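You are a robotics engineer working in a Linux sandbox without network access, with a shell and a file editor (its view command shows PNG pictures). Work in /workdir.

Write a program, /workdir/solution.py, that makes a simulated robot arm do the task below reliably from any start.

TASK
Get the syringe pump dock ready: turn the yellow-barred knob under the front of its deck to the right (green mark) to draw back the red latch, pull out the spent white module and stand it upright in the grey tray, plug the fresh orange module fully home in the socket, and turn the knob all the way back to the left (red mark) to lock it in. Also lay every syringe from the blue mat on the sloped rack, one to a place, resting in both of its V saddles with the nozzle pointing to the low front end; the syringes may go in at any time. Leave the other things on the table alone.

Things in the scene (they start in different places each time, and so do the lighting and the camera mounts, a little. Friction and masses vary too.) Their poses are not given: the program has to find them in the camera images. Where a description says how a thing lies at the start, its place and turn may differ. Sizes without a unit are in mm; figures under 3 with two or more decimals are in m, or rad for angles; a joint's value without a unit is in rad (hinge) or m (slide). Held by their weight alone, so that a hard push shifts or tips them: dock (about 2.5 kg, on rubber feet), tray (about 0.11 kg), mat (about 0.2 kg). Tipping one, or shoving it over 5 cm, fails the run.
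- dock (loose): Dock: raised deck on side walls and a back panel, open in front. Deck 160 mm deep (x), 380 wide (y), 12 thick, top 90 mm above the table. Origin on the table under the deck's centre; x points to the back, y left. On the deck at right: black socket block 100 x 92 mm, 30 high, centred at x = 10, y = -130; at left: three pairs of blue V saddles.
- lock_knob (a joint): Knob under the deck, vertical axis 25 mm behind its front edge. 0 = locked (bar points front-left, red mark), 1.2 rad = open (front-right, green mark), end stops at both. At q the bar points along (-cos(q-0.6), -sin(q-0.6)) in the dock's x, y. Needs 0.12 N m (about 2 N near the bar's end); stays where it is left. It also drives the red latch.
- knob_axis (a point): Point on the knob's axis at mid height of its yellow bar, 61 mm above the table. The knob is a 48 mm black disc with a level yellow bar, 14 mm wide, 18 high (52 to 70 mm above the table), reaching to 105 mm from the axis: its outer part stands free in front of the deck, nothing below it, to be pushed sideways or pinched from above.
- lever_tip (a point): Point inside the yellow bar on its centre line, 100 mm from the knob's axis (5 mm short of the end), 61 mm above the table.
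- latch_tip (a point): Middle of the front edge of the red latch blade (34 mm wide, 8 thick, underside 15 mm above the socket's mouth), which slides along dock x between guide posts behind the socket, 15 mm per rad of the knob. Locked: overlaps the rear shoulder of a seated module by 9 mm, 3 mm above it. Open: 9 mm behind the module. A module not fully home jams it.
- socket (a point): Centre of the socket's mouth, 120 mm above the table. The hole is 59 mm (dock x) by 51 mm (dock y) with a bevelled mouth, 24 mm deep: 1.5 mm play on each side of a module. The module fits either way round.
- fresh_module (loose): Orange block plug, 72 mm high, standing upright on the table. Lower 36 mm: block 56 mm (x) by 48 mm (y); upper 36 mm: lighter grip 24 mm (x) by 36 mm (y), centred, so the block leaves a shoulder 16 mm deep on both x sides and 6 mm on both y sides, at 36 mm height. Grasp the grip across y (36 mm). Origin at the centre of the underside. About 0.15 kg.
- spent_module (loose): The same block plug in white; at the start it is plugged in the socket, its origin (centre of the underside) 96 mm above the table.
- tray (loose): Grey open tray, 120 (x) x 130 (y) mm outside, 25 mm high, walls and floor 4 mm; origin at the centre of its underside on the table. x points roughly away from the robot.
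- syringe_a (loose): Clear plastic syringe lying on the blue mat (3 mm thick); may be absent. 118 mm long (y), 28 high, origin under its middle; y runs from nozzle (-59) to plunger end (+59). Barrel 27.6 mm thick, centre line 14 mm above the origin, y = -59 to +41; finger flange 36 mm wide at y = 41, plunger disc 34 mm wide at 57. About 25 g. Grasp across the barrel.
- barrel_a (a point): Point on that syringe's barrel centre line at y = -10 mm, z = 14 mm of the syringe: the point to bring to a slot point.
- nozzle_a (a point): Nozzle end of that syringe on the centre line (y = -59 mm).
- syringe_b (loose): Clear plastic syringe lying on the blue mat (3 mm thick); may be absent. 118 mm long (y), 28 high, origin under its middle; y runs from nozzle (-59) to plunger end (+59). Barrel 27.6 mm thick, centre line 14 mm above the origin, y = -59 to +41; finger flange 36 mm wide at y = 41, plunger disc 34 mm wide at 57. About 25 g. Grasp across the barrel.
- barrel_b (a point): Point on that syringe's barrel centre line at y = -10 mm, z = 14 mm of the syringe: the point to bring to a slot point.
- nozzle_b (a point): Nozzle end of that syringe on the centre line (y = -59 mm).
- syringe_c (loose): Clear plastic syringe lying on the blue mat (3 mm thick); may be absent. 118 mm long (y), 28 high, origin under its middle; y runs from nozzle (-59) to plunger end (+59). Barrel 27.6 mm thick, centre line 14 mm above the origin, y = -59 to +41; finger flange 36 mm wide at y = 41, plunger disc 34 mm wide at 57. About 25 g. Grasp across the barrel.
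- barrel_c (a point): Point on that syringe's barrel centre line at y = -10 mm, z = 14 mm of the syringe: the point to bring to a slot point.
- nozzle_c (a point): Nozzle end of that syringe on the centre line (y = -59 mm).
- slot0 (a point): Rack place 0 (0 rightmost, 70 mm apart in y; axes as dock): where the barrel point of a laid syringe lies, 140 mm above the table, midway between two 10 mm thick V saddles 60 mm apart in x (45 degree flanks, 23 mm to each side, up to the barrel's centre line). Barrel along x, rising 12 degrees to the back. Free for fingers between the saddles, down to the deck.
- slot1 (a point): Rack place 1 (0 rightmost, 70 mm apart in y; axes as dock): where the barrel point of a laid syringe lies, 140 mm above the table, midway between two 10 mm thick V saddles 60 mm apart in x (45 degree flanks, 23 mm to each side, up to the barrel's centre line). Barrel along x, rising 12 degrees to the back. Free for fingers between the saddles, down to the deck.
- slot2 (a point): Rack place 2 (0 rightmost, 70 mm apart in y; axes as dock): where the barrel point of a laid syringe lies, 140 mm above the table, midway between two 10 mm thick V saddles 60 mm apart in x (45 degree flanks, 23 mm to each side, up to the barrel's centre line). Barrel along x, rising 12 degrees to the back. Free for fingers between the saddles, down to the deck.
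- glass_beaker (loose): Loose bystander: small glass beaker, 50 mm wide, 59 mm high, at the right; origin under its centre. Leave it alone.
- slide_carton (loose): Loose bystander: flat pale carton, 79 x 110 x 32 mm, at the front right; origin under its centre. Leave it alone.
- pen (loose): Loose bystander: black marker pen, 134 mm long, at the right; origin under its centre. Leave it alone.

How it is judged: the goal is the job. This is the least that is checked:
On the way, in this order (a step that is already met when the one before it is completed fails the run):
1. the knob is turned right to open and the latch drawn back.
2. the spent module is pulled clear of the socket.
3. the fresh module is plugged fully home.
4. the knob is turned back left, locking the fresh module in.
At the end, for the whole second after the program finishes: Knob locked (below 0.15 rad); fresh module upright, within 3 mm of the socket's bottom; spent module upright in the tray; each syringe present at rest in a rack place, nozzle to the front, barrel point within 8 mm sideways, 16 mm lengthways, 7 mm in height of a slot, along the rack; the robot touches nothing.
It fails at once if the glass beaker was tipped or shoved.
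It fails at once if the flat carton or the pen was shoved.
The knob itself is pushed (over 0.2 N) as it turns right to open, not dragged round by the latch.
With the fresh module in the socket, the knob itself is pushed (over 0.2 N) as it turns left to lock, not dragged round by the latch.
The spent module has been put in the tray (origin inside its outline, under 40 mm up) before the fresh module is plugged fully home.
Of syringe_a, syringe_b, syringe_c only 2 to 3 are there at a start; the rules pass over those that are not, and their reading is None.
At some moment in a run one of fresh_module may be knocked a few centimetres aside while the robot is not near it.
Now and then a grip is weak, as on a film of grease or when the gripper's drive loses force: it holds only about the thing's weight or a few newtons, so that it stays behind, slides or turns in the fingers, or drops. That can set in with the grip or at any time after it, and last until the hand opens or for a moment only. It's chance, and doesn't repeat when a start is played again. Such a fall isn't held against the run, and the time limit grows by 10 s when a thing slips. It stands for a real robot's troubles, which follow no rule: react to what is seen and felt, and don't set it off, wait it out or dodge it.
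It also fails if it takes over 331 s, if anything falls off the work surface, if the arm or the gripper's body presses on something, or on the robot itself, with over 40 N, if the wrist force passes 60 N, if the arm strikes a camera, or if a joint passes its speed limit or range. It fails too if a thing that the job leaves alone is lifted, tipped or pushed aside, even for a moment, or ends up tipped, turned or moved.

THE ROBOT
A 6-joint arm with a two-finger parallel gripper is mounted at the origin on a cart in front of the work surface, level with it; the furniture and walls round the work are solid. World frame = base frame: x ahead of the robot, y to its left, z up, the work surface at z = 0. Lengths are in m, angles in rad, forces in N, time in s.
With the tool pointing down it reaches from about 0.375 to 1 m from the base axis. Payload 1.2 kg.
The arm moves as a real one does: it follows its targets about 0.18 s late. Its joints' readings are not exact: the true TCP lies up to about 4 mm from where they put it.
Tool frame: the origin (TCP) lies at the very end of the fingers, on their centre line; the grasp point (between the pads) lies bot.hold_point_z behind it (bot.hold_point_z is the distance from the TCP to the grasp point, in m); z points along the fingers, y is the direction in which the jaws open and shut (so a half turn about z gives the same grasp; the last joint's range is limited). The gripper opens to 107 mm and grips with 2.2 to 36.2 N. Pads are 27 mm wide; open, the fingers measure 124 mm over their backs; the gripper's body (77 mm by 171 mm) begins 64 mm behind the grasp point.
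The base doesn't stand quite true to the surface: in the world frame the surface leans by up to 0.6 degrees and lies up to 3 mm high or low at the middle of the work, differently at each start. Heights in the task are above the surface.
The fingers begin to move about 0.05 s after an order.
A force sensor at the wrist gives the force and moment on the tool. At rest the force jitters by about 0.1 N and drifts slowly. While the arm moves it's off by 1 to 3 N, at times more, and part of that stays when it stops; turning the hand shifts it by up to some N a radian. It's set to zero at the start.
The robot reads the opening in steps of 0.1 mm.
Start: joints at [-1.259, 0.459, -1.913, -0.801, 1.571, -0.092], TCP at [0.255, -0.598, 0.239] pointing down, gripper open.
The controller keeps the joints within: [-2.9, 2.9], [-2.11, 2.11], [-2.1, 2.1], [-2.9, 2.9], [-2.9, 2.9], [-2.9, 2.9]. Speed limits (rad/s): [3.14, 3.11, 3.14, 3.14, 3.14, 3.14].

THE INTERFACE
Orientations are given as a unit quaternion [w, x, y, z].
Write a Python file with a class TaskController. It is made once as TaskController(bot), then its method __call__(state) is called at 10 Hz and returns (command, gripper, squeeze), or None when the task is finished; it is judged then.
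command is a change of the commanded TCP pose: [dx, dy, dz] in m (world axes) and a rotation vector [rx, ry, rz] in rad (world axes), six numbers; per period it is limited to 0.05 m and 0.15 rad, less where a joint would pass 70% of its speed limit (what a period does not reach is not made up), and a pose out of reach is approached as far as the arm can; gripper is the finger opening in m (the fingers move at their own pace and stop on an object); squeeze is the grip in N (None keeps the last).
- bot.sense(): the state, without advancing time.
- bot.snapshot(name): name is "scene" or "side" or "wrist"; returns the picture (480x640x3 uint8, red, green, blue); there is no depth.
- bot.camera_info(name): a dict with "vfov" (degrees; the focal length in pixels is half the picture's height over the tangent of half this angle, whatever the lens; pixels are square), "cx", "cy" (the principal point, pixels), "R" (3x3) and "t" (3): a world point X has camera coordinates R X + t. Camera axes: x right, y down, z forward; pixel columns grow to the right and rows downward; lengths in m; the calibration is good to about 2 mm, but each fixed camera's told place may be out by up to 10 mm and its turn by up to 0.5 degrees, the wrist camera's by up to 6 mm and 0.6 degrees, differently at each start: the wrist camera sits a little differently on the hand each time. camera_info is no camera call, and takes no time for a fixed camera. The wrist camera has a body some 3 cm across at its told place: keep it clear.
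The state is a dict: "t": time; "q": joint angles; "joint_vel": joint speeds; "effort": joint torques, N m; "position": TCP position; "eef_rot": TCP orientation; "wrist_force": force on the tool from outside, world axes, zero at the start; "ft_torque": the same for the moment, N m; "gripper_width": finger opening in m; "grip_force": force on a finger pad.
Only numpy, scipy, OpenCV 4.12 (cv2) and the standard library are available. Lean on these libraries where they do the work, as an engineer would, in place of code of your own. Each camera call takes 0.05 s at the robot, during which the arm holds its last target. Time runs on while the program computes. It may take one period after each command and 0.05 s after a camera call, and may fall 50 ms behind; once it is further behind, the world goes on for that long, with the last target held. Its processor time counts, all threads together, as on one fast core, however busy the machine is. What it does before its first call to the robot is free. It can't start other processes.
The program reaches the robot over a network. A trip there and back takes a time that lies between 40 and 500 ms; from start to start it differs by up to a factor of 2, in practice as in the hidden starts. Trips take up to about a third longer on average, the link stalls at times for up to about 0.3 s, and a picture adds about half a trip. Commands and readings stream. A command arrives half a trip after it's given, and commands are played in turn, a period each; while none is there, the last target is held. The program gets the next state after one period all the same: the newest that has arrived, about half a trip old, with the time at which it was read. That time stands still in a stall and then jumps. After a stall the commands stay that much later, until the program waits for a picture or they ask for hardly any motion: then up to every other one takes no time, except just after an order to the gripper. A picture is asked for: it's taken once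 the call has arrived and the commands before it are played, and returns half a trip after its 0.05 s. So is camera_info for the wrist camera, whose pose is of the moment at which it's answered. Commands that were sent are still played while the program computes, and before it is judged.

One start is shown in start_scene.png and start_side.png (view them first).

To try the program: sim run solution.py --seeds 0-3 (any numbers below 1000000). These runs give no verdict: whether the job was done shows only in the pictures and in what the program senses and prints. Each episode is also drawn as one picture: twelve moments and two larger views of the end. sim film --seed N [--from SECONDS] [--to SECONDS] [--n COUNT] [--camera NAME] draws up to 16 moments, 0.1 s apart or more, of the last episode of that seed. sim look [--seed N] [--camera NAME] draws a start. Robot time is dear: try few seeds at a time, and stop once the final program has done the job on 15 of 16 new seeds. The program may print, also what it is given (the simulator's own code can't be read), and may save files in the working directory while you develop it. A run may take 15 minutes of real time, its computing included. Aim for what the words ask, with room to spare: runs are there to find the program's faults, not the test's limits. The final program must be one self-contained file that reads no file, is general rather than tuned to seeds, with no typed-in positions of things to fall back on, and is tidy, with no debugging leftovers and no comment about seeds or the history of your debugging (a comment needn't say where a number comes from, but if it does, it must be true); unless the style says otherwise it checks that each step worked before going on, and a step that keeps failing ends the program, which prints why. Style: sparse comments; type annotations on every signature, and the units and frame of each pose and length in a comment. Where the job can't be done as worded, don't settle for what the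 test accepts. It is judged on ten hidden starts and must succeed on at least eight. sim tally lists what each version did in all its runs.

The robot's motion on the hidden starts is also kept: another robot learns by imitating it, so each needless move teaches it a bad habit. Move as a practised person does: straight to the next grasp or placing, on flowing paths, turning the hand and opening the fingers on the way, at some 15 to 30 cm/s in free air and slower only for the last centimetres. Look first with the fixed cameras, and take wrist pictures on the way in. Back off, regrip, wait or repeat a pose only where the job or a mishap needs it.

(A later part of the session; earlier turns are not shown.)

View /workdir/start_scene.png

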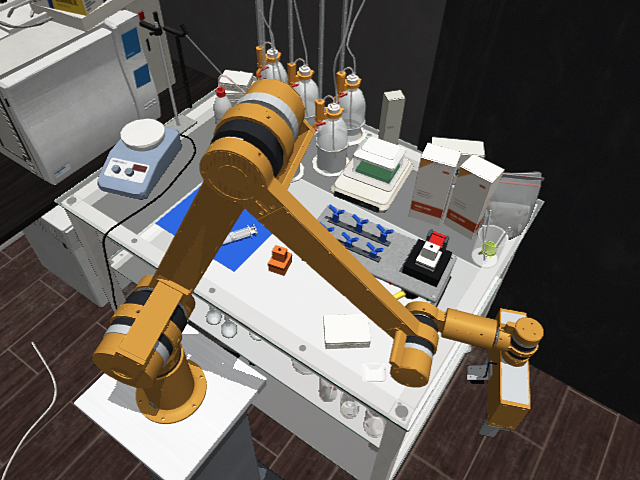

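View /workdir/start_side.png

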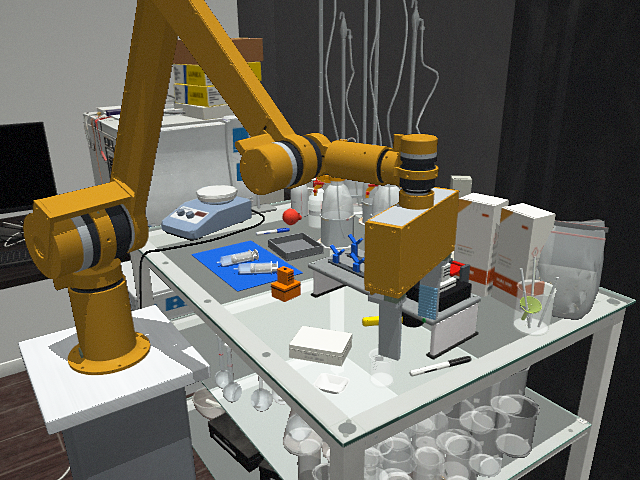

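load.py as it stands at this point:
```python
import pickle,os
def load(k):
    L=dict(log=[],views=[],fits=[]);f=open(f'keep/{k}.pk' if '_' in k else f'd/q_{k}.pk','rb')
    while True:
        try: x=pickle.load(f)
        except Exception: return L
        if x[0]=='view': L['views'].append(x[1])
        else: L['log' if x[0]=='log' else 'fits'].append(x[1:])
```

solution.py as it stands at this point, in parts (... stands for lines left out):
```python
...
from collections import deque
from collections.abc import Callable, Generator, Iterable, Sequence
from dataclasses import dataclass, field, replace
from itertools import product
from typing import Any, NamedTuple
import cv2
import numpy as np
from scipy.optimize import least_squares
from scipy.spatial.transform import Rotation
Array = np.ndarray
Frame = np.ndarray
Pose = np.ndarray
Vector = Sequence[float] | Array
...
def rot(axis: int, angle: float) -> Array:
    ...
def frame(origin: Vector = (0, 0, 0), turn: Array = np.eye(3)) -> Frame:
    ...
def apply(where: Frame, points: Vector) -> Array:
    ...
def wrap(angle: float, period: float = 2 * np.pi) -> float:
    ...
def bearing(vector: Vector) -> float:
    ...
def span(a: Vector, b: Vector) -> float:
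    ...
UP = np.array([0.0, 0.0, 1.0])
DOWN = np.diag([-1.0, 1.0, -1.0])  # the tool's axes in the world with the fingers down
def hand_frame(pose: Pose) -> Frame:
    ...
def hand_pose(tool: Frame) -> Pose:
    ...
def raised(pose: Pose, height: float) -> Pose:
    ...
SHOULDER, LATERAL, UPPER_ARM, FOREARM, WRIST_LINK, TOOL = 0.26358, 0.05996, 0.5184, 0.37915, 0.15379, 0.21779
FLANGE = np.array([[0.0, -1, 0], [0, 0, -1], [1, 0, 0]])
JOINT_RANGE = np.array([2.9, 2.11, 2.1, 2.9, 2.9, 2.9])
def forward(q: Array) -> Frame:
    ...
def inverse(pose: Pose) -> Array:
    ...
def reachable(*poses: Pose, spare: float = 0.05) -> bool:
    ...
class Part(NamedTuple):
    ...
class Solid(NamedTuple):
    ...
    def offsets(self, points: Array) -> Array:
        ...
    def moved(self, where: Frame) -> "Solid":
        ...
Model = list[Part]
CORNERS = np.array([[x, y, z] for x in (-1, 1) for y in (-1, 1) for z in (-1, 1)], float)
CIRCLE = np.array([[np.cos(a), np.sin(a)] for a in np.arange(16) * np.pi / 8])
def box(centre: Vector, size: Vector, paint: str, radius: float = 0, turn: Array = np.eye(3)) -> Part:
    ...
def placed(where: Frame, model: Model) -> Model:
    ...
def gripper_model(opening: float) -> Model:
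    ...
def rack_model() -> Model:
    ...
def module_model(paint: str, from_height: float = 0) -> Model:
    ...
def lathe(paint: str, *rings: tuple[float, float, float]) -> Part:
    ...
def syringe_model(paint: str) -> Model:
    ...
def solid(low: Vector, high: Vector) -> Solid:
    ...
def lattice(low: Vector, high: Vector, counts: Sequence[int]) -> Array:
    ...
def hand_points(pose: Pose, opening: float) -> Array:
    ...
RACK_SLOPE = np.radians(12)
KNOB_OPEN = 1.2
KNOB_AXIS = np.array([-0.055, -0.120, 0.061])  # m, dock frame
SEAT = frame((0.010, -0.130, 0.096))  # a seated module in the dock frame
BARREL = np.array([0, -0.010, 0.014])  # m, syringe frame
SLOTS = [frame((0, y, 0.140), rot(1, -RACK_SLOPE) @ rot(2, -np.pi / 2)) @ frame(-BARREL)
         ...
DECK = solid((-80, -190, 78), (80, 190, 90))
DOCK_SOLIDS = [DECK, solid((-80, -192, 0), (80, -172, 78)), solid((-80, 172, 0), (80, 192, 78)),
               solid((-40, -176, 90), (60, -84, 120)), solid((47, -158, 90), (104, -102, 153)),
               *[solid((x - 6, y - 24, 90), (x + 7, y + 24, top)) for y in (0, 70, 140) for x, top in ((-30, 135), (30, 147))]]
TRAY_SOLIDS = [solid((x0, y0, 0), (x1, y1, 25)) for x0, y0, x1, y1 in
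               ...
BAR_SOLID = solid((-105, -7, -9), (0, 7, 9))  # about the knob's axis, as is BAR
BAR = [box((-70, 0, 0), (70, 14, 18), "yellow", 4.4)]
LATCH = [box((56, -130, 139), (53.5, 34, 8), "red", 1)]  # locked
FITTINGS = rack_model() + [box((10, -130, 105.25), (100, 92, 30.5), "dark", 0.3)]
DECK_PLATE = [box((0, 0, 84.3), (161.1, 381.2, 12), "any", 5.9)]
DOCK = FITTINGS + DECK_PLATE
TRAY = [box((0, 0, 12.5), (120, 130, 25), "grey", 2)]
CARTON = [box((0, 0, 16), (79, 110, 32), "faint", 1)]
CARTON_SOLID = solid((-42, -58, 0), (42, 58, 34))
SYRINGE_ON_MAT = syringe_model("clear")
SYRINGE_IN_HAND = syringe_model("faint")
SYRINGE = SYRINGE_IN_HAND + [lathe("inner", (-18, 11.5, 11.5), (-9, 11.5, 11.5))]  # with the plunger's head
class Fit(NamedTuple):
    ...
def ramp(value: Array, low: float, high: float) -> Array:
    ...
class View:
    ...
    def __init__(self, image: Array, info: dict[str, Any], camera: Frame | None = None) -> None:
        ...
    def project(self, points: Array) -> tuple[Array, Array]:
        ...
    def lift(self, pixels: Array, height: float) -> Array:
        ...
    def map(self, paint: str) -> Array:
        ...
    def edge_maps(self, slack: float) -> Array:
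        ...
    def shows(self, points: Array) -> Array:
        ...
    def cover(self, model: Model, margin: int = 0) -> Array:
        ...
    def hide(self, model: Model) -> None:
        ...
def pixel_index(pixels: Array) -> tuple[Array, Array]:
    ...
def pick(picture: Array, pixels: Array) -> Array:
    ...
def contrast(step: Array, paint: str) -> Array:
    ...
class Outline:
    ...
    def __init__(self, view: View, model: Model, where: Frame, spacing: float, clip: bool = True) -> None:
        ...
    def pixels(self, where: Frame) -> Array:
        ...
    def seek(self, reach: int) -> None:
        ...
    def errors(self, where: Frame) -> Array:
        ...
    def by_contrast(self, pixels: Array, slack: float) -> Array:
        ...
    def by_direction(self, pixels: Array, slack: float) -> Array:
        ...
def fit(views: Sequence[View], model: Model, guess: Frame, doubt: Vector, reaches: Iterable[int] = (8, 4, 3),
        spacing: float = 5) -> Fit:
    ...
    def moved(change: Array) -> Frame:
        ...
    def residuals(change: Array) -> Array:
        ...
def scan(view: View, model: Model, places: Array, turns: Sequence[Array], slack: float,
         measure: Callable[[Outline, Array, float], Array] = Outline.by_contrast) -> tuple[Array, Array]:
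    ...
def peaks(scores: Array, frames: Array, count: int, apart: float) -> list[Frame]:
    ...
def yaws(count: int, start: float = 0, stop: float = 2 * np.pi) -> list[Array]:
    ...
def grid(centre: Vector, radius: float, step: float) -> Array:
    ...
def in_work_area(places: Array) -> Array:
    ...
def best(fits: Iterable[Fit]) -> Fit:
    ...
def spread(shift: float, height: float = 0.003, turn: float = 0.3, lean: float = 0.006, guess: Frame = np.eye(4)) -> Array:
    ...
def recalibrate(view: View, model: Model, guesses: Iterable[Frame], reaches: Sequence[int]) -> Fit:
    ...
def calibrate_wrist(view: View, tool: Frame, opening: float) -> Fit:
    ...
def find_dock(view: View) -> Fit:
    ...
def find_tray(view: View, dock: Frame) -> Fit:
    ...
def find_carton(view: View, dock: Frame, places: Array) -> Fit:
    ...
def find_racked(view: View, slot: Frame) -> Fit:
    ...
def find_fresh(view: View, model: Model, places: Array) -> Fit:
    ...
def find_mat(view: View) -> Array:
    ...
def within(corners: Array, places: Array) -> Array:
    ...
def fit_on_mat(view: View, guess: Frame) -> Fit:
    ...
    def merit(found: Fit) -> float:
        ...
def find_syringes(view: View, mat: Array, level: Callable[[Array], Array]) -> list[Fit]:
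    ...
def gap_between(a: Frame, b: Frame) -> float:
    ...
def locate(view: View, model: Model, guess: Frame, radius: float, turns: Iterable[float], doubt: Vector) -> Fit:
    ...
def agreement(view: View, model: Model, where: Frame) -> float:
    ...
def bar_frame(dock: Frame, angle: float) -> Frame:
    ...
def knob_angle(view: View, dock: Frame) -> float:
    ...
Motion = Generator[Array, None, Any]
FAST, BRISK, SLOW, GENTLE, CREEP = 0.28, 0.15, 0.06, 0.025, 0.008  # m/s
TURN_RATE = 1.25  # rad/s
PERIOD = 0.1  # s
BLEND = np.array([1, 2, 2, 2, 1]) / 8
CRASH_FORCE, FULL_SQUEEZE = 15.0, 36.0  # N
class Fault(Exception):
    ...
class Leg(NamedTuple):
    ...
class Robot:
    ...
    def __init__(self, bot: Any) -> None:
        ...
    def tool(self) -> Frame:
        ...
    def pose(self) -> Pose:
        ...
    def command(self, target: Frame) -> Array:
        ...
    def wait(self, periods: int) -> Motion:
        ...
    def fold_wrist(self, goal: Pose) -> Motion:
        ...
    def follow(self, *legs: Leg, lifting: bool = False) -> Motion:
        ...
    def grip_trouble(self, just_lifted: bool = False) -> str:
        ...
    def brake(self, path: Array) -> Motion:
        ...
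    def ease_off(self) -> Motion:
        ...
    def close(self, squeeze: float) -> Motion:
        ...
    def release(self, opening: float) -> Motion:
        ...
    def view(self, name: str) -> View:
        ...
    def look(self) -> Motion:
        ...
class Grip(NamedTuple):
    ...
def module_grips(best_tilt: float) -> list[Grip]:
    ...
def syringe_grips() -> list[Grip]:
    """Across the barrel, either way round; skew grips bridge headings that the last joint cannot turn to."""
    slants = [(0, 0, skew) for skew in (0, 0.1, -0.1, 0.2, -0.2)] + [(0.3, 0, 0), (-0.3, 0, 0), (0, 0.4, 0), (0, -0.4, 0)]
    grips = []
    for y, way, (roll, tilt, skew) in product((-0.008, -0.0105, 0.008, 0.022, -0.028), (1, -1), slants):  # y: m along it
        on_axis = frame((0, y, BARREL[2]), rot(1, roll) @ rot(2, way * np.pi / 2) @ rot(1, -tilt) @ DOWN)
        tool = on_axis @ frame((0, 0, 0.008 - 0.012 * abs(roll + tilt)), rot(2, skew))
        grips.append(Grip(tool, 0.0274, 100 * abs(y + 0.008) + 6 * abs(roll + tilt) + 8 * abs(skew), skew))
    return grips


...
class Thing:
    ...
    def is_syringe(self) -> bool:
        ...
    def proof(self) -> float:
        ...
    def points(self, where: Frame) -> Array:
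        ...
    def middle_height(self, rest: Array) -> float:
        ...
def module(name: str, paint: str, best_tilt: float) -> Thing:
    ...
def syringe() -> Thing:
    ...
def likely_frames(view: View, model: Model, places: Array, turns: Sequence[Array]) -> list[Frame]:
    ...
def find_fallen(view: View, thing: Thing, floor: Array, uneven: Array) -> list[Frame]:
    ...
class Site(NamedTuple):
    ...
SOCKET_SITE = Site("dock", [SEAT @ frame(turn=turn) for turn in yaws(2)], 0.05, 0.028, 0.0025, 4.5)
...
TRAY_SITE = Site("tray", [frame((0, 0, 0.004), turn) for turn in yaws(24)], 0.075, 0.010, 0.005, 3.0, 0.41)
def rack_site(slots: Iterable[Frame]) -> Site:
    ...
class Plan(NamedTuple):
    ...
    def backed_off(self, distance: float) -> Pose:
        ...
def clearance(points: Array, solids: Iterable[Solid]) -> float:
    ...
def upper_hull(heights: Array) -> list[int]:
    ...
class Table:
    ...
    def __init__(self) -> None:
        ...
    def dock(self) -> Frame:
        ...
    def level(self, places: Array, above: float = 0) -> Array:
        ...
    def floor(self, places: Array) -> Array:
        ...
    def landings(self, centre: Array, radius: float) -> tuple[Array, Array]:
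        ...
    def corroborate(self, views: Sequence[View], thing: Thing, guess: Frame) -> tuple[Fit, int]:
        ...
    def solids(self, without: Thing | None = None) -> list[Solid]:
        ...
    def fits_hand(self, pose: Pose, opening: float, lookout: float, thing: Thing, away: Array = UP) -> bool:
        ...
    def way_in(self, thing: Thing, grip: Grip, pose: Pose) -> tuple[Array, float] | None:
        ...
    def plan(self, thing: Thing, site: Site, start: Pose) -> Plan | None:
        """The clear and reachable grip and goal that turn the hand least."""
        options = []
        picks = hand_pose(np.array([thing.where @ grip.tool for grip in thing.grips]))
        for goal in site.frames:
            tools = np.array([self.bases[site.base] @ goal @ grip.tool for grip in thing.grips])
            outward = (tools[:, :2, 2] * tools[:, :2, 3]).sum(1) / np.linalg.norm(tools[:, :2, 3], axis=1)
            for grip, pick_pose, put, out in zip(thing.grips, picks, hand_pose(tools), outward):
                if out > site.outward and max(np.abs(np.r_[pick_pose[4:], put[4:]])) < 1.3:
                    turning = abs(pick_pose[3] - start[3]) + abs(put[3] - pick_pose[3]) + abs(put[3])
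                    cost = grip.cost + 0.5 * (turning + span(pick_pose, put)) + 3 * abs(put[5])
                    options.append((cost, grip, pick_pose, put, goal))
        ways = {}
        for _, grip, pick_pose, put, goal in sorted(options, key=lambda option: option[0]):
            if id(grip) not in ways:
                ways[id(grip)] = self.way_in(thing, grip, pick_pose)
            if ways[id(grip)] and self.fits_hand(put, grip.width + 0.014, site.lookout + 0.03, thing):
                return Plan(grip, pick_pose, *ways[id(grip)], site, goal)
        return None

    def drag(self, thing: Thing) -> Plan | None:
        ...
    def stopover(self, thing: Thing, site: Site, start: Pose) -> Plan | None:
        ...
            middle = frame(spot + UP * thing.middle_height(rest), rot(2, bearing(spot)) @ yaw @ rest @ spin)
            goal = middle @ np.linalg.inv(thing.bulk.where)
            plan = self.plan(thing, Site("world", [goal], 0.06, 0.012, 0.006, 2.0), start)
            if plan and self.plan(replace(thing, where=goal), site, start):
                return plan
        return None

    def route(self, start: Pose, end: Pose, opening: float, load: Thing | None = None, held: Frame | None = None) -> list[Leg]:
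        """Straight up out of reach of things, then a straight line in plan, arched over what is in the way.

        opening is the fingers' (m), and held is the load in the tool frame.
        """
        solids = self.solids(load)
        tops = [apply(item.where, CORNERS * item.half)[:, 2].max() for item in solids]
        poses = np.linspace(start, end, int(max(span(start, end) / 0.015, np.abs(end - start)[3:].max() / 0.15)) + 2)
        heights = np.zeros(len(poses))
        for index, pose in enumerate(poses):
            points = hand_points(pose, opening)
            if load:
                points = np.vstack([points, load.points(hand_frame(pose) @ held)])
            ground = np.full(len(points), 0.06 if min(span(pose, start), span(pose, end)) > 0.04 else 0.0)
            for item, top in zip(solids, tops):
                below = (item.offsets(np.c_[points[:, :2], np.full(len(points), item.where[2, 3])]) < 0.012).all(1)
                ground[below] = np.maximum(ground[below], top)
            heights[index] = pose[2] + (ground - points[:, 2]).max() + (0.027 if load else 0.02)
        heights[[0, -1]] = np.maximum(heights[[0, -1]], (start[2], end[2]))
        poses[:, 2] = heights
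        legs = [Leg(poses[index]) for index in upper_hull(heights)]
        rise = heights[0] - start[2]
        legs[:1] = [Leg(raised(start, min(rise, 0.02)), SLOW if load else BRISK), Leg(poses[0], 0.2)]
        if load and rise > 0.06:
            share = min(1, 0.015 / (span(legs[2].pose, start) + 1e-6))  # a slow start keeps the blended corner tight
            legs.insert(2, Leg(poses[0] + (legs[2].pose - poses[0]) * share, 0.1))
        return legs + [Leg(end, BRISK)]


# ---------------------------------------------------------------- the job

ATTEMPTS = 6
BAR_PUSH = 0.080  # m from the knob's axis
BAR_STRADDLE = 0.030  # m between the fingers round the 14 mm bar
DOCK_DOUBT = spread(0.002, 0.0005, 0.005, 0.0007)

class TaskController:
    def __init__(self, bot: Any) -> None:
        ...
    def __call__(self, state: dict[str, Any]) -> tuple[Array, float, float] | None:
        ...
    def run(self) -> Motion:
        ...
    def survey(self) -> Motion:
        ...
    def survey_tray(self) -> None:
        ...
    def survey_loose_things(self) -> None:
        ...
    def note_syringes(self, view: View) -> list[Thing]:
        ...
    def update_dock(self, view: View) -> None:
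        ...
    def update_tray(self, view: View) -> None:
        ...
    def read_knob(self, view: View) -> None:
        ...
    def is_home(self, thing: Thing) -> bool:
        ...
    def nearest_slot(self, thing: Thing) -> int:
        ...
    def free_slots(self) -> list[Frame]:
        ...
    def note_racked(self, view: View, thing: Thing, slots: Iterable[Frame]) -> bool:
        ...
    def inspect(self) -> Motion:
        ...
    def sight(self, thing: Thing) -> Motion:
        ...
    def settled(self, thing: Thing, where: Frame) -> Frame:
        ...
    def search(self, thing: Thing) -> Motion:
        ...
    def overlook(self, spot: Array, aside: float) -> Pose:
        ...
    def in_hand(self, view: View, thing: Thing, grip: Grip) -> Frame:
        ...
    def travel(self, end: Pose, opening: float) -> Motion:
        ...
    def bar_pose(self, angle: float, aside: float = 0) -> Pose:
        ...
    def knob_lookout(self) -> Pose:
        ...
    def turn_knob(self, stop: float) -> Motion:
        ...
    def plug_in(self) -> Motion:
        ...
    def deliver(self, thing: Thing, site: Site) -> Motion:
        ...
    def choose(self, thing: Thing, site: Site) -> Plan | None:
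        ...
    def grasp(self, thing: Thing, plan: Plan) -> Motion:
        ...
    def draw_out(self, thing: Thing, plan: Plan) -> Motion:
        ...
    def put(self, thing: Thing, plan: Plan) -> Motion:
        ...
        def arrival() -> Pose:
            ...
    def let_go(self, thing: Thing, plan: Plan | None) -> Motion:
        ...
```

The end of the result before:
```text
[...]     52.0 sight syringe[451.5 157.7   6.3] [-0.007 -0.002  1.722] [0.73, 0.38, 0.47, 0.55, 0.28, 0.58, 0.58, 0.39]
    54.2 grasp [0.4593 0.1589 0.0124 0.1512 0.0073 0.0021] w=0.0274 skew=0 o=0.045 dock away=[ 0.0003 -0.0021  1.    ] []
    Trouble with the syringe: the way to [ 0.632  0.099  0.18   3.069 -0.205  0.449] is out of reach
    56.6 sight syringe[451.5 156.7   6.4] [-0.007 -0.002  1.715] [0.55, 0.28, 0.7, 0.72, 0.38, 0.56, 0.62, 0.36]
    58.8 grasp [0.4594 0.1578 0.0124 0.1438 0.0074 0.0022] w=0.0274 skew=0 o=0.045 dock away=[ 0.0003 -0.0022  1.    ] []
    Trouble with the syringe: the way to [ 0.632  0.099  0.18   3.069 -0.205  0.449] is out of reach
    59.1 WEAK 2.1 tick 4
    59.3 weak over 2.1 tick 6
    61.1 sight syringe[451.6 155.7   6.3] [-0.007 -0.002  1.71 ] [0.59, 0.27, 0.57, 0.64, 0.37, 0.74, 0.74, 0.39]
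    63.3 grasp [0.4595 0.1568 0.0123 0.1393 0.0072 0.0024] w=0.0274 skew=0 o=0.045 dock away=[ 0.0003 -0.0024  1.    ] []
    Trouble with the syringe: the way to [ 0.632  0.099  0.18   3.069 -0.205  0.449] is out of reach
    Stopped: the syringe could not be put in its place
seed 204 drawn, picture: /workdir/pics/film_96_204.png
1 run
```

```bash
cd /workdir && cp d/q_1730.pk keep/q_1730.pk; cat u16.py; cat p1.py p2.py > sol.py; cat > w10.py <<'E'
from sol import *
from load import load
np.set_printoptions(precision=3,suppress=True,linewidth=200)
t=Table();t.bases['dock']=frame((.6195,-.039,.002),rot(2,-.075));t.bases['tray']=frame((.61,.258,.002));t.heights=[np.array([.6,0,.002])]
t.mat=np.array([[.32,.1],[.32,.4],[.53,.4],[.53,.1]])
s=syringe();s.where=frame((.4512,.1602,.0063),rot(2,1.74));t.things=[s]
p=t.plan(s,rack_site(SLOTS),np.array([.46,.16,.11,.17,0,0]));held=np.linalg.inv(p.grip.tool)
put=hand_pose(t.dock@p.goal@p.grip.tool);print(p.pick,put,inverse(put))
legs=t.route(p.pick,raised(put,.045),.0274,s,held);P=[p.pick]+[l.pose for l in legs]
for a,b in zip(P,P[1:]):
    for x in np.linspace(a,b,3)[1:]: print(x,inverse(x))
E
python3 w10.py
```

```text
# planner coverage: syringes of every yaw and place against docks of every yaw and each single free slot
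import sol as S
from dbg import *
from rp import *
from u3 import table
import collections
L=load('n_4806');t=table(L);rng=np.random.default_rng(1);C=collections.Counter();tm=0
for n in range(600):
    t.bases['dock']=S.frame((rng.uniform(.54,.65),rng.uniform(-.19,-.11),0),S.rot(2,rng.uniform(-.15,.15)))
    th=S.syringe(S.frame((rng.uniform(.39,.48),rng.uniform(.15,.37),0),S.rot(2,rng.uniform(1.2,2.4) if n%2 else rng.uniform(-3.2,3.2))));th.where[:3,3]=t.floor(th.where[:3,3]);t.things=[th]
    site=S.rack_site([S.SLOTS[n%3]]);start=np.array([.55,-.1,.14,0,.2,0]);t0=time.process_time()
    p=t.plan(th,site,start);tm=max(tm,time.process_time()-t0)
    if not p: C['none']+=1;print(th.where[:2,3],S.bearing(th.where[:3,0]),t.dock[:2,3]);continue
    put=S.hand_pose(t.dock@p.goal@p.grip.tool)
    C[('rev' if abs(put[3])>1.5 else 'fwd',abs(p.grip.skew),round(p.grip.cost-8*abs(p.grip.skew),1),round(abs(put[5]),1).item())]+=1
print(sorted(C.items(),key=str),tm)
[0.459 0.162 0.012 0.169 0.    0.   ] [ 0.633  0.097  0.135  3.067 -0.209  0.45 ] [ 0.218  1.051 -1.029  2.572 -1.081 -2.815]
[0.459 0.162 0.022 0.169 0.    0.   ] [ 0.215  0.97  -1.587  2.155 -1.571  0.046]
[0.459 0.162 0.032 0.169 0.    0.   ] [ 0.215  0.954 -1.588  2.17  -1.571  0.046]
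[0.459 0.162 0.033 0.169 0.    0.   ] [ 0.215  0.954 -1.588  2.17  -1.571  0.046]
[0.459 0.162 0.033 0.169 0.    0.   ] [ 0.215  0.953 -1.588  2.171 -1.571  0.046]
[ 0.476  0.155  0.066  0.459 -0.021  0.045] [ 0.178  0.935 -1.521  2.29  -1.608 -0.281]
[ 0.494  0.149  0.099  0.749 -0.042  0.09 ] [ 0.154  0.933 -1.431  2.434 -1.622 -0.595]
[ 0.524  0.137  0.132  1.256 -0.079  0.169] [ 0.143  0.982 -1.252  2.664 -1.576 -1.106]
[ 0.555  0.126  0.166  1.763 -0.115  0.248] [ 0.163  1.027 -1.079  2.852 -1.452 -1.571]
[ 0.559  0.124  0.168  1.835 -0.12   0.259] [ 0.168  1.035 -1.059  2.867 -1.43  -1.634]
[ 0.564  0.123  0.169  1.908 -0.126  0.27 ] [ 0.172  1.042 -1.04   2.88  -1.407 -1.698]
[ 0.568  0.121  0.171  1.98  -0.131  0.281] [ 0.177  1.048 -1.022  2.89  -1.384 -1.761]
[ 0.572  0.12   0.173  2.053 -0.136  0.293] [ 0.181  1.053 -1.006  2.898 -1.36  -1.825]
[ 0.581  0.116  0.175  2.197 -0.147  0.315] [ 0.191  1.061 -0.98   2.904 -1.311 -1.953]
[ 0.59   0.113  0.178  2.342 -0.157  0.338] [ 0.2    1.064 -0.961  2.897 -1.263 -2.083]
[ 0.611  0.105  0.182  2.704 -0.183  0.394] [ 0.216  1.05  -0.951  2.82  -1.152 -2.428]
[ 0.633  0.097  0.186  3.067 -0.209  0.45 ] [ 0.218  0.999 -0.999  2.654 -1.081 -2.815]
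[ 0.633  0.097  0.183  3.067 -0.209  0.45 ] [ 0.218  1.001 -1.001  2.649 -1.081 -2.815]
[ 0.633  0.097  0.18   3.067 -0.209  0.45 ] [ 0.218  1.004 -1.003  2.644 -1.081 -2.815]
```

```bash
cd /workdir && python3 - <<'E'
s=open('p2.py').read()
def rep(a,b):
    global s
    assert s.count(a)==1,a
    s=s.replace(a,b)
i=s.index('    def route(self');j=s.index('# ---------------------------------------------------------------- the job')
s=s[:i]+'''    def arch(self, poses: Array, opening: float, load: Thing | None, held: Frame | None) -> Array:
        """Heights (m) that take a row of poses over what is in their way."""
        solids = self.solids(load)
        tops = [apply(item.where, CORNERS * item.half)[:, 2].max() for item in solids]
        heights = np.zeros(len(poses))
        for index, pose in enumerate(poses):
            points = hand_points(pose, opening)
            if load:
                points = np.vstack([points, load.points(hand_frame(pose) @ held)])
            ground = np.full(len(points), 0.06 if min(span(pose, poses[0]), span(pose, poses[-1])) > 0.04 else 0.0)
            for item, top in zip(solids, tops):
                below = (item.offsets(np.c_[points[:, :2], np.full(len(points), item.where[2, 3])]) < 0.012).all(1)
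                ground[below] = np.maximum(ground[below], top)
            heights[index] = pose[2] + (ground - points[:, 2]).max() + (0.027 if load else 0.02)
        heights[[0, -1]] = np.maximum(heights[[0, -1]], poses[[0, -1], 2])
        corners = upper_hull(heights)
        return np.interp(np.arange(len(poses)), corners, heights[corners])

    def route(self, start: Pose, end: Pose, opening: float, load: Thing | None = None, held: Frame | None = None) -> list[Leg]:
        """Straight up out of reach of things, then a straight line in plan, arched over what is in the way.

        opening is the fingers' (m), and held is the load in the tool frame.
        """
        even = np.linspace(0, 1, int(max(span(start, end) / 0.015, np.abs(end - start)[3:].max() / 0.15)) + 2)
        for lean in (even, even**3, 1 - (1 - even)**3):  # the wrist's range may call for leaning late or early
            poses = start + (end - start) * np.c_[even, even, even, even, lean, lean]
            poses[:, 2] = self.arch(poses, opening, load, held)
            if reachable(*poses, spare=0.03):
                break
        rise = poses[0, 2] - start[2]
        slow_start = 0.016 if load and rise > 0.06 else 0.0  # m; it keeps the blended corner tight
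        return [Leg(raised(start, min(rise, 0.02)), SLOW if load else BRISK), Leg(poses[0], 0.2),
                *[Leg(pose, 0.1 if span(pose, start) < slow_start else FAST) for pose in poses[1:]], Leg(end, BRISK)]


'''+s[j:]
rep('''                return Plan(grip, pick_pose, *ways[id(grip)], site, goal)
''','''                legs = self.route(pick_pose, raised(put, site.lookout), grip.width, thing, np.linalg.inv(grip.tool))
                if reachable(*[leg.pose for leg in legs], spare=0.03):
                    return Plan(grip, pick_pose, *ways[id(grip)], site, goal)
''')
open('p2.py','w').write(s)
E
cat p1.py p2.py > sol.py; cp keep/solution_v17.py solold.py; cat > w11.py <<'E'
# whole-job kinematic sweep over layouts
import sys,time,collections,importlib,numpy as np
S=importlib.import_module(sys.argv[1]);globals().update({k:getattr(S,k) for k in dir(S) if not k.startswith('__')})
np.set_printoptions(precision=3,suppress=True,linewidth=200)
rng=np.random.default_rng(int(sys.argv[2]));C=collections.Counter();tm=0
class R(Robot):
    def __init__(s): s.state=dict(wrist_force=np.zeros(3));s.idle_force=np.zeros(3);s.grasp_width=0;s.opening=.05
def go(c,*legs):
    for _ in c.robot.follow(*legs): pass
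def tr(c,e,o):
    for _ in c.travel(e,o): pass
def move(c,th,site,name):
    global tm
    c.step=name+' plan';t=c.table;t0=time.process_time();p=t.plan(th,site,c.robot.pose);tm=max(tm,time.process_time()-t0)
    if not p: raise Fault('none')
    c.step=name+' travel';tr(c,p.backed_off(th.lookout),p.opening);p=t.plan(th,site,c.robot.pose);go(c,Leg(p.pick))
    put=hand_pose(t.bases[site.base]@p.goal@p.grip.tool);c.step=name+' carry'
    go(c,*t.route(p.pick,raised(put,site.lookout),p.grip.width,th,np.linalg.inv(p.grip.tool)));go(c,Leg(raised(put,-.007)));go(c,Leg(put))
    th.where=t.bases[site.base]@p.goal;C['rev']+=abs(put[3])>1.5
for n in range(int(sys.argv[3])):
    c=TaskController.__new__(TaskController);c.robot=R();t=c.table=Table();u=rng.uniform
    t.bases['dock']=frame((u(.54,.665),u(-.21,-.02),0),rot(2,u(-.16,.16)));t.bases['tray']=frame((u(.6,.635),u(.235,.31),0),rot(2,u(-.2,.2)));t.heights=[np.array([.6,0,0])]
    t.mat=np.array([[.32,.1],[.32,.4],[.53,.4],[.53,.1]])
    c.spent=module("spent module","faint",.45);c.fresh=module("fresh module","orange",.25);c.spent.where=t.dock@SEAT
    c.fresh.where=frame((min(u(.4,.5),t.dock[0,3]-.14),u(-.07,.05),0),rot(2,u(-3.1,3.1)));sy=[syringe() for _ in range(3)]
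    for s,y in zip(sy,(.15,.26,.37)): s.where=frame((u(.39,.48),y,.003),rot(2,rng.choice([-1,1])*u(1.2,2.2) if n%3 else u(-3.1,3.1)))
    t.things=[c.spent,c.fresh]+sy
    if min(gap_between(a.where,b.where) for a in sy for b in sy if a is not b)<.075: continue
    try:
        c.step='knob';c.robot.target=hand_frame(c.knob_lookout());go(c,*[Leg(c.bar_pose(a)) for a in np.linspace(0,1.2,8)]);t.knob=1.2
        move(c,c.spent,TRAY_SITE,'spent');move(c,c.fresh,SOCKET_SITE,'fresh')
        c.step='knob2';tr(c,c.knob_lookout(),.06);go(c,*[Leg(c.bar_pose(a)) for a in np.linspace(1.2,0,8)]);t.knob=0
        for s in sy: move(c,s,rack_site(c.free_slots()),'syr')
        c.step='inspect';g=c.inspect();c.robot.look=lambda:1/0
        try:
            for _ in g: pass
        except ZeroDivisionError: pass
        C['ok']+=1
    except Fault as f: C[c.step]+=1;print(c.step,f,t.dock[:2,3],round(bearing(t.dock[:3,0]),2),c.robot.pose)
print(dict(C),tm)
E
nproc; (python3 w11.py solold 1 150 | tail -8 > o1 &  python3 w11.py sol 1 150 > o2 & python3 w11.py sol 2 150 > o3 & wait); cat o1; echo; cat o2 o3
```

```text
4
syr carry the way to [ 0.662  0.019  0.178  2.959 -0.252  0.429] is out of reach [ 0.655 -0.047] -0.09 [0.414 0.264 0.009 0.249 0.    0.   ]
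syr plan none [ 0.604 -0.06 ] 0.16 [ 0.497 -0.153  0.056 -0.44   0.25   0.   ]
syr plan none [ 0.566 -0.059] -0.01 [ 0.444 -0.133  0.056 -0.611  0.25   0.   ]
syr carry the way to [ 0.673  0.076  0.178  3.046 -0.209  0.45 ] is out of reach [ 0.656 -0.06 ] -0.1 [0.429 0.152 0.009 0.195 0.    0.   ]
syr plan none [ 0.549 -0.085] -0.14 [ 0.419 -0.142  0.056 -0.743  0.25   0.   ]
syr plan none [ 0.554 -0.044] 0.03 [ 0.435 -0.122  0.056 -0.565  0.25   0.   ]
syr plan none [ 0.578 -0.041] -0.01 [ 0.456 -0.114  0.056 -0.61   0.25   0.   ]
{'rev': np.int64(56), 'ok': 100, 'syr plan': 6, 'syr carry': 3, 'syr travel': 1} 0.7463931280000011

syr plan none [ 0.618 -0.062] 0.04 [ 0.5   -0.142  0.056 -0.564  0.25   0.   ]
syr travel the way to [ 0.451  0.265  0.109 -2.373  0.     0.   ] is out of reach [ 0.585 -0.065] -0.15 [ 0.609  0.069  0.133  2.99  -0.209  0.45 ]
syr plan none [ 0.655 -0.047] -0.09 [ 0.662  0.019  0.133  2.959 -0.252  0.429]
syr plan none [ 0.604 -0.06 ] 0.16 [ 0.497 -0.153  0.056 -0.44   0.25   0.   ]
syr plan none [ 0.566 -0.059] -0.01 [ 0.444 -0.133  0.056 -0.611  0.25   0.   ]
syr travel the way to [ 0.48   0.266  0.109 -2.388  0.     0.   ] is out of reach [ 0.656 -0.06 ] -0.1 [ 0.673  0.076  0.133  3.046 -0.209  0.45 ]
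syr plan none [ 0.549 -0.085] -0.14 [ 0.419 -0.142  0.056 -0.743  0.25   0.   ]
syr plan none [ 0.554 -0.044] 0.03 [ 0.435 -0.122  0.056 -0.565  0.25   0.   ]
syr plan none [ 0.578 -0.041] -0.01 [ 0.456 -0.114  0.056 -0.61   0.25   0.   ]
{'rev': np.int64(60), 'ok': 101, 'syr plan': 7, 'syr travel': 2} 0.7913000510000003
syr plan none [ 0.605 -0.081] -0.0 [ 0.484 -0.156  0.056 -0.602  0.25   0.   ]
syr plan none [ 0.595 -0.023] -0.12 [ 0.608  0.046  0.133 -0.125  0.209  0.   ]
syr plan none [ 0.542 -0.032] 0.16 [ 0.434 -0.125  0.056 -0.444  0.25   0.   ]
syr plan none [ 0.605 -0.046] 0.12 [ 0.494 -0.135  0.056 -0.484  0.25   0.   ]
syr plan none [ 0.573 -0.115] 0.11 [ 0.461 -0.203  0.056 -0.488  0.25   0.   ]
syr plan none [ 0.55  -0.045] -0.04 [ 0.426 -0.115  0.056 -0.641  0.25   0.   ]
syr plan none [ 0.598 -0.052] -0.07 [ 0.472 -0.117  0.056 -0.674  0.25   0.   ]
syr plan none [ 0.557 -0.029] -0.07 [ 0.431 -0.095  0.056 -0.673  0.25   0.   ]
syr plan none [ 0.659 -0.084] -0.14 [ 0.682  0.054  0.133 -0.036  0.208 -0.021]
{'rev': np.int64(62), 'ok': 101, 'syr plan': 9} 0.8060341399999942
```

```bash
cd /workdir && cat > w12.py <<'E'
from sol import *
np.set_printoptions(precision=3,suppress=True,linewidth=200)
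t=Table();t.bases['dock']=frame((.585,-.065,0),rot(2,-.15));t.bases['tray']=frame((.61,.258,.002));t.heights=[np.array([.6,0,.002])]
a=np.array([0.609,0.069,0.133,2.99,-0.209,0.45]);b=np.array([0.451,0.265,0.109,-2.373,0,0])
even=np.linspace(0,1,37)
for lean in (even,1-(1-even)**3,1-(1-even)**6):
    P=a+(b-a)*np.c_[even,even,even,even,lean,lean];P[:,2]=t.arch(P,.05,None,None);Q=np.array([inverse(p) for p in P]);print(np.abs(Q).max(0),np.abs(Q).argmax(0),P[:,2].max())
print(Q[:12],P[:12])
E
python3 w12.py
```

```text
[0.416 1.109 1.484 3.011 1.781 2.789] [36  8 29  8 20 36] 0.17845325285262195
[0.416 1.044 1.456 2.865 1.625 2.789] [36  5 36  6 17 36] 0.17845325285262195
[0.416 1.004 1.456 2.772 1.581 2.789] [36  3 36  4 15 36] 0.17845325285262195
[[ 0.183  0.964 -1.111  2.599 -1.079 -2.769]
 [ 0.169  0.986 -1.073  2.679 -1.154 -2.633]
 [ 0.155  0.999 -1.05   2.731 -1.226 -2.502]
 [ 0.142  1.004 -1.041  2.76  -1.292 -2.371]
 [ 0.131  1.004 -1.044  2.772 -1.351 -2.239]
 [ 0.123  0.999 -1.056  2.77  -1.403 -2.105]
 [ 0.117  0.991 -1.075  2.758 -1.447 -1.967]
 [ 0.113  0.981 -1.097  2.738 -1.484 -1.826]
 [ 0.112  0.97  -1.122  2.714 -1.514 -1.681]
 [ 0.114  0.958 -1.148  2.688 -1.537 -1.532]
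 [ 0.118  0.946 -1.173  2.662 -1.554 -1.381]
 [ 0.123  0.935 -1.198  2.636 -1.566 -1.227]] [[ 0.609  0.069  0.178  2.99  -0.209  0.45 ]
 [ 0.605  0.074  0.177  2.841 -0.176  0.38 ]
 [ 0.6    0.08   0.176  2.692 -0.148  0.319]
 [ 0.596  0.085  0.174  2.543 -0.124  0.267]
 [ 0.591  0.091  0.173  2.394 -0.103  0.222]
 [ 0.587  0.096  0.171  2.245 -0.085  0.183]
 [ 0.583  0.102  0.169  2.096 -0.07   0.151]
 [ 0.578  0.107  0.168  1.947 -0.057  0.123]
 [ 0.574  0.113  0.166  1.798 -0.046  0.1  ]
 [ 0.57   0.118  0.164  1.649 -0.037  0.08 ]
 [ 0.565  0.123  0.163  1.5   -0.03   0.064]
 [ 0.561  0.129  0.161  1.351 -0.023  0.05 ]]
```

```bash
cd /workdir && sed -i 's/for lean in (even, even\*\*3, 1 - (1 - even)\*\*3)/for lean in (even, even**6, 1 - (1 - even)**6)/; s/    slants = \[(0, 0, skew) for skew in (0, 0.1, -0.1, 0.2, -0.2)\] + /    slants = [(0, 0, skew) for skew in np.arange(-3, 4) \/ 10] + /' p2.py; grep -n "slants =\|for lean in" p2.py; cat p1.py p2.py > sol.py; sed -i "s/C\['rev'\]+=abs(put\[3\])>1.5/C['rev']+=int(abs(put[3])>1.5);C[round(abs(float(p.grip.skew)),1)]+=1/" w11.py; (for i in 1 2 3 4; do python3 w11.py sol $i 150 > o$i & done; wait); cat o1 o2 o3 o4
```

```text
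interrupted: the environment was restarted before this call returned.
```

Call bash:
```json
{"restart": true}
```

```bash
cd /workdir; grep -n "slants =\|for lean in" p2.py; cmp solution.py keep/solution_v17.py && echo "solution = v17"; cat o1 o2 o3 o4 2>/dev/null | tail -12; pgrep -af "w11|sim run"; cat p1.py p2.py > cand.py; python3 -m pyflakes cand.py; awk 'length>130' cand.py; ls -l --time-style=full-iso pics/film_91_203.png pics/film_*_207.png keep/solution_v17.py ends.py; timeout 20 sim tally | tail -5
```

```text
188:    slants = [(0, 0, skew) for skew in np.arange(-3, 4) / 10] + [(0.3, 0, 0), (-0.3, 0, 0), (0, 0.4, 0), (0, -0.4, 0)]
477:        for lean in (even, even**6, 1 - (1 - even)**6):  # the wrist's range may call for leaning late or early
solution = v17
-rw-r--r-- 1 agent agent    456 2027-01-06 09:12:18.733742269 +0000 ends.py
-rw-r--r-- 1 agent agent  84484 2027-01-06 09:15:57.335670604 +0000 keep/solution_v17.py
-rw-r--r-- 1 agent agent 858942 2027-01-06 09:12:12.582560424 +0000 pics/film_91_203.png
-rw-r--r-- 1 agent agent 897553 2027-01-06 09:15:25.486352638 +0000 pics/film_95_207.png
version 15, solution.py: 12 runs, on seeds 100-111; peak wrist force 21 N, highest fall 0 mm, largest shift of a thing to be left alone 0 mm
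version 16, dev.py: 2 runs, on seeds 108,111; peak wrist force 14 N, highest fall 0 mm, largest shift of a thing to be left alone 0 mm
version 17, dev.py: 3 runs, on seeds 103,108,111; peak wrist force 18 N, highest fall 0 mm, largest shift of a thing to be left alone 0 mm
version 18, solution.py as it stands: 8 runs, on seeds 200-207; peak wrist force 14 N, highest fall 0 mm, largest shift of a thing to be left alone 0 mm
version 19, dev.py: 1 runs, on seeds 204; peak wrist force 12 N, highest fall 0 mm, largest shift of a thing to be left alone 0 mm
```

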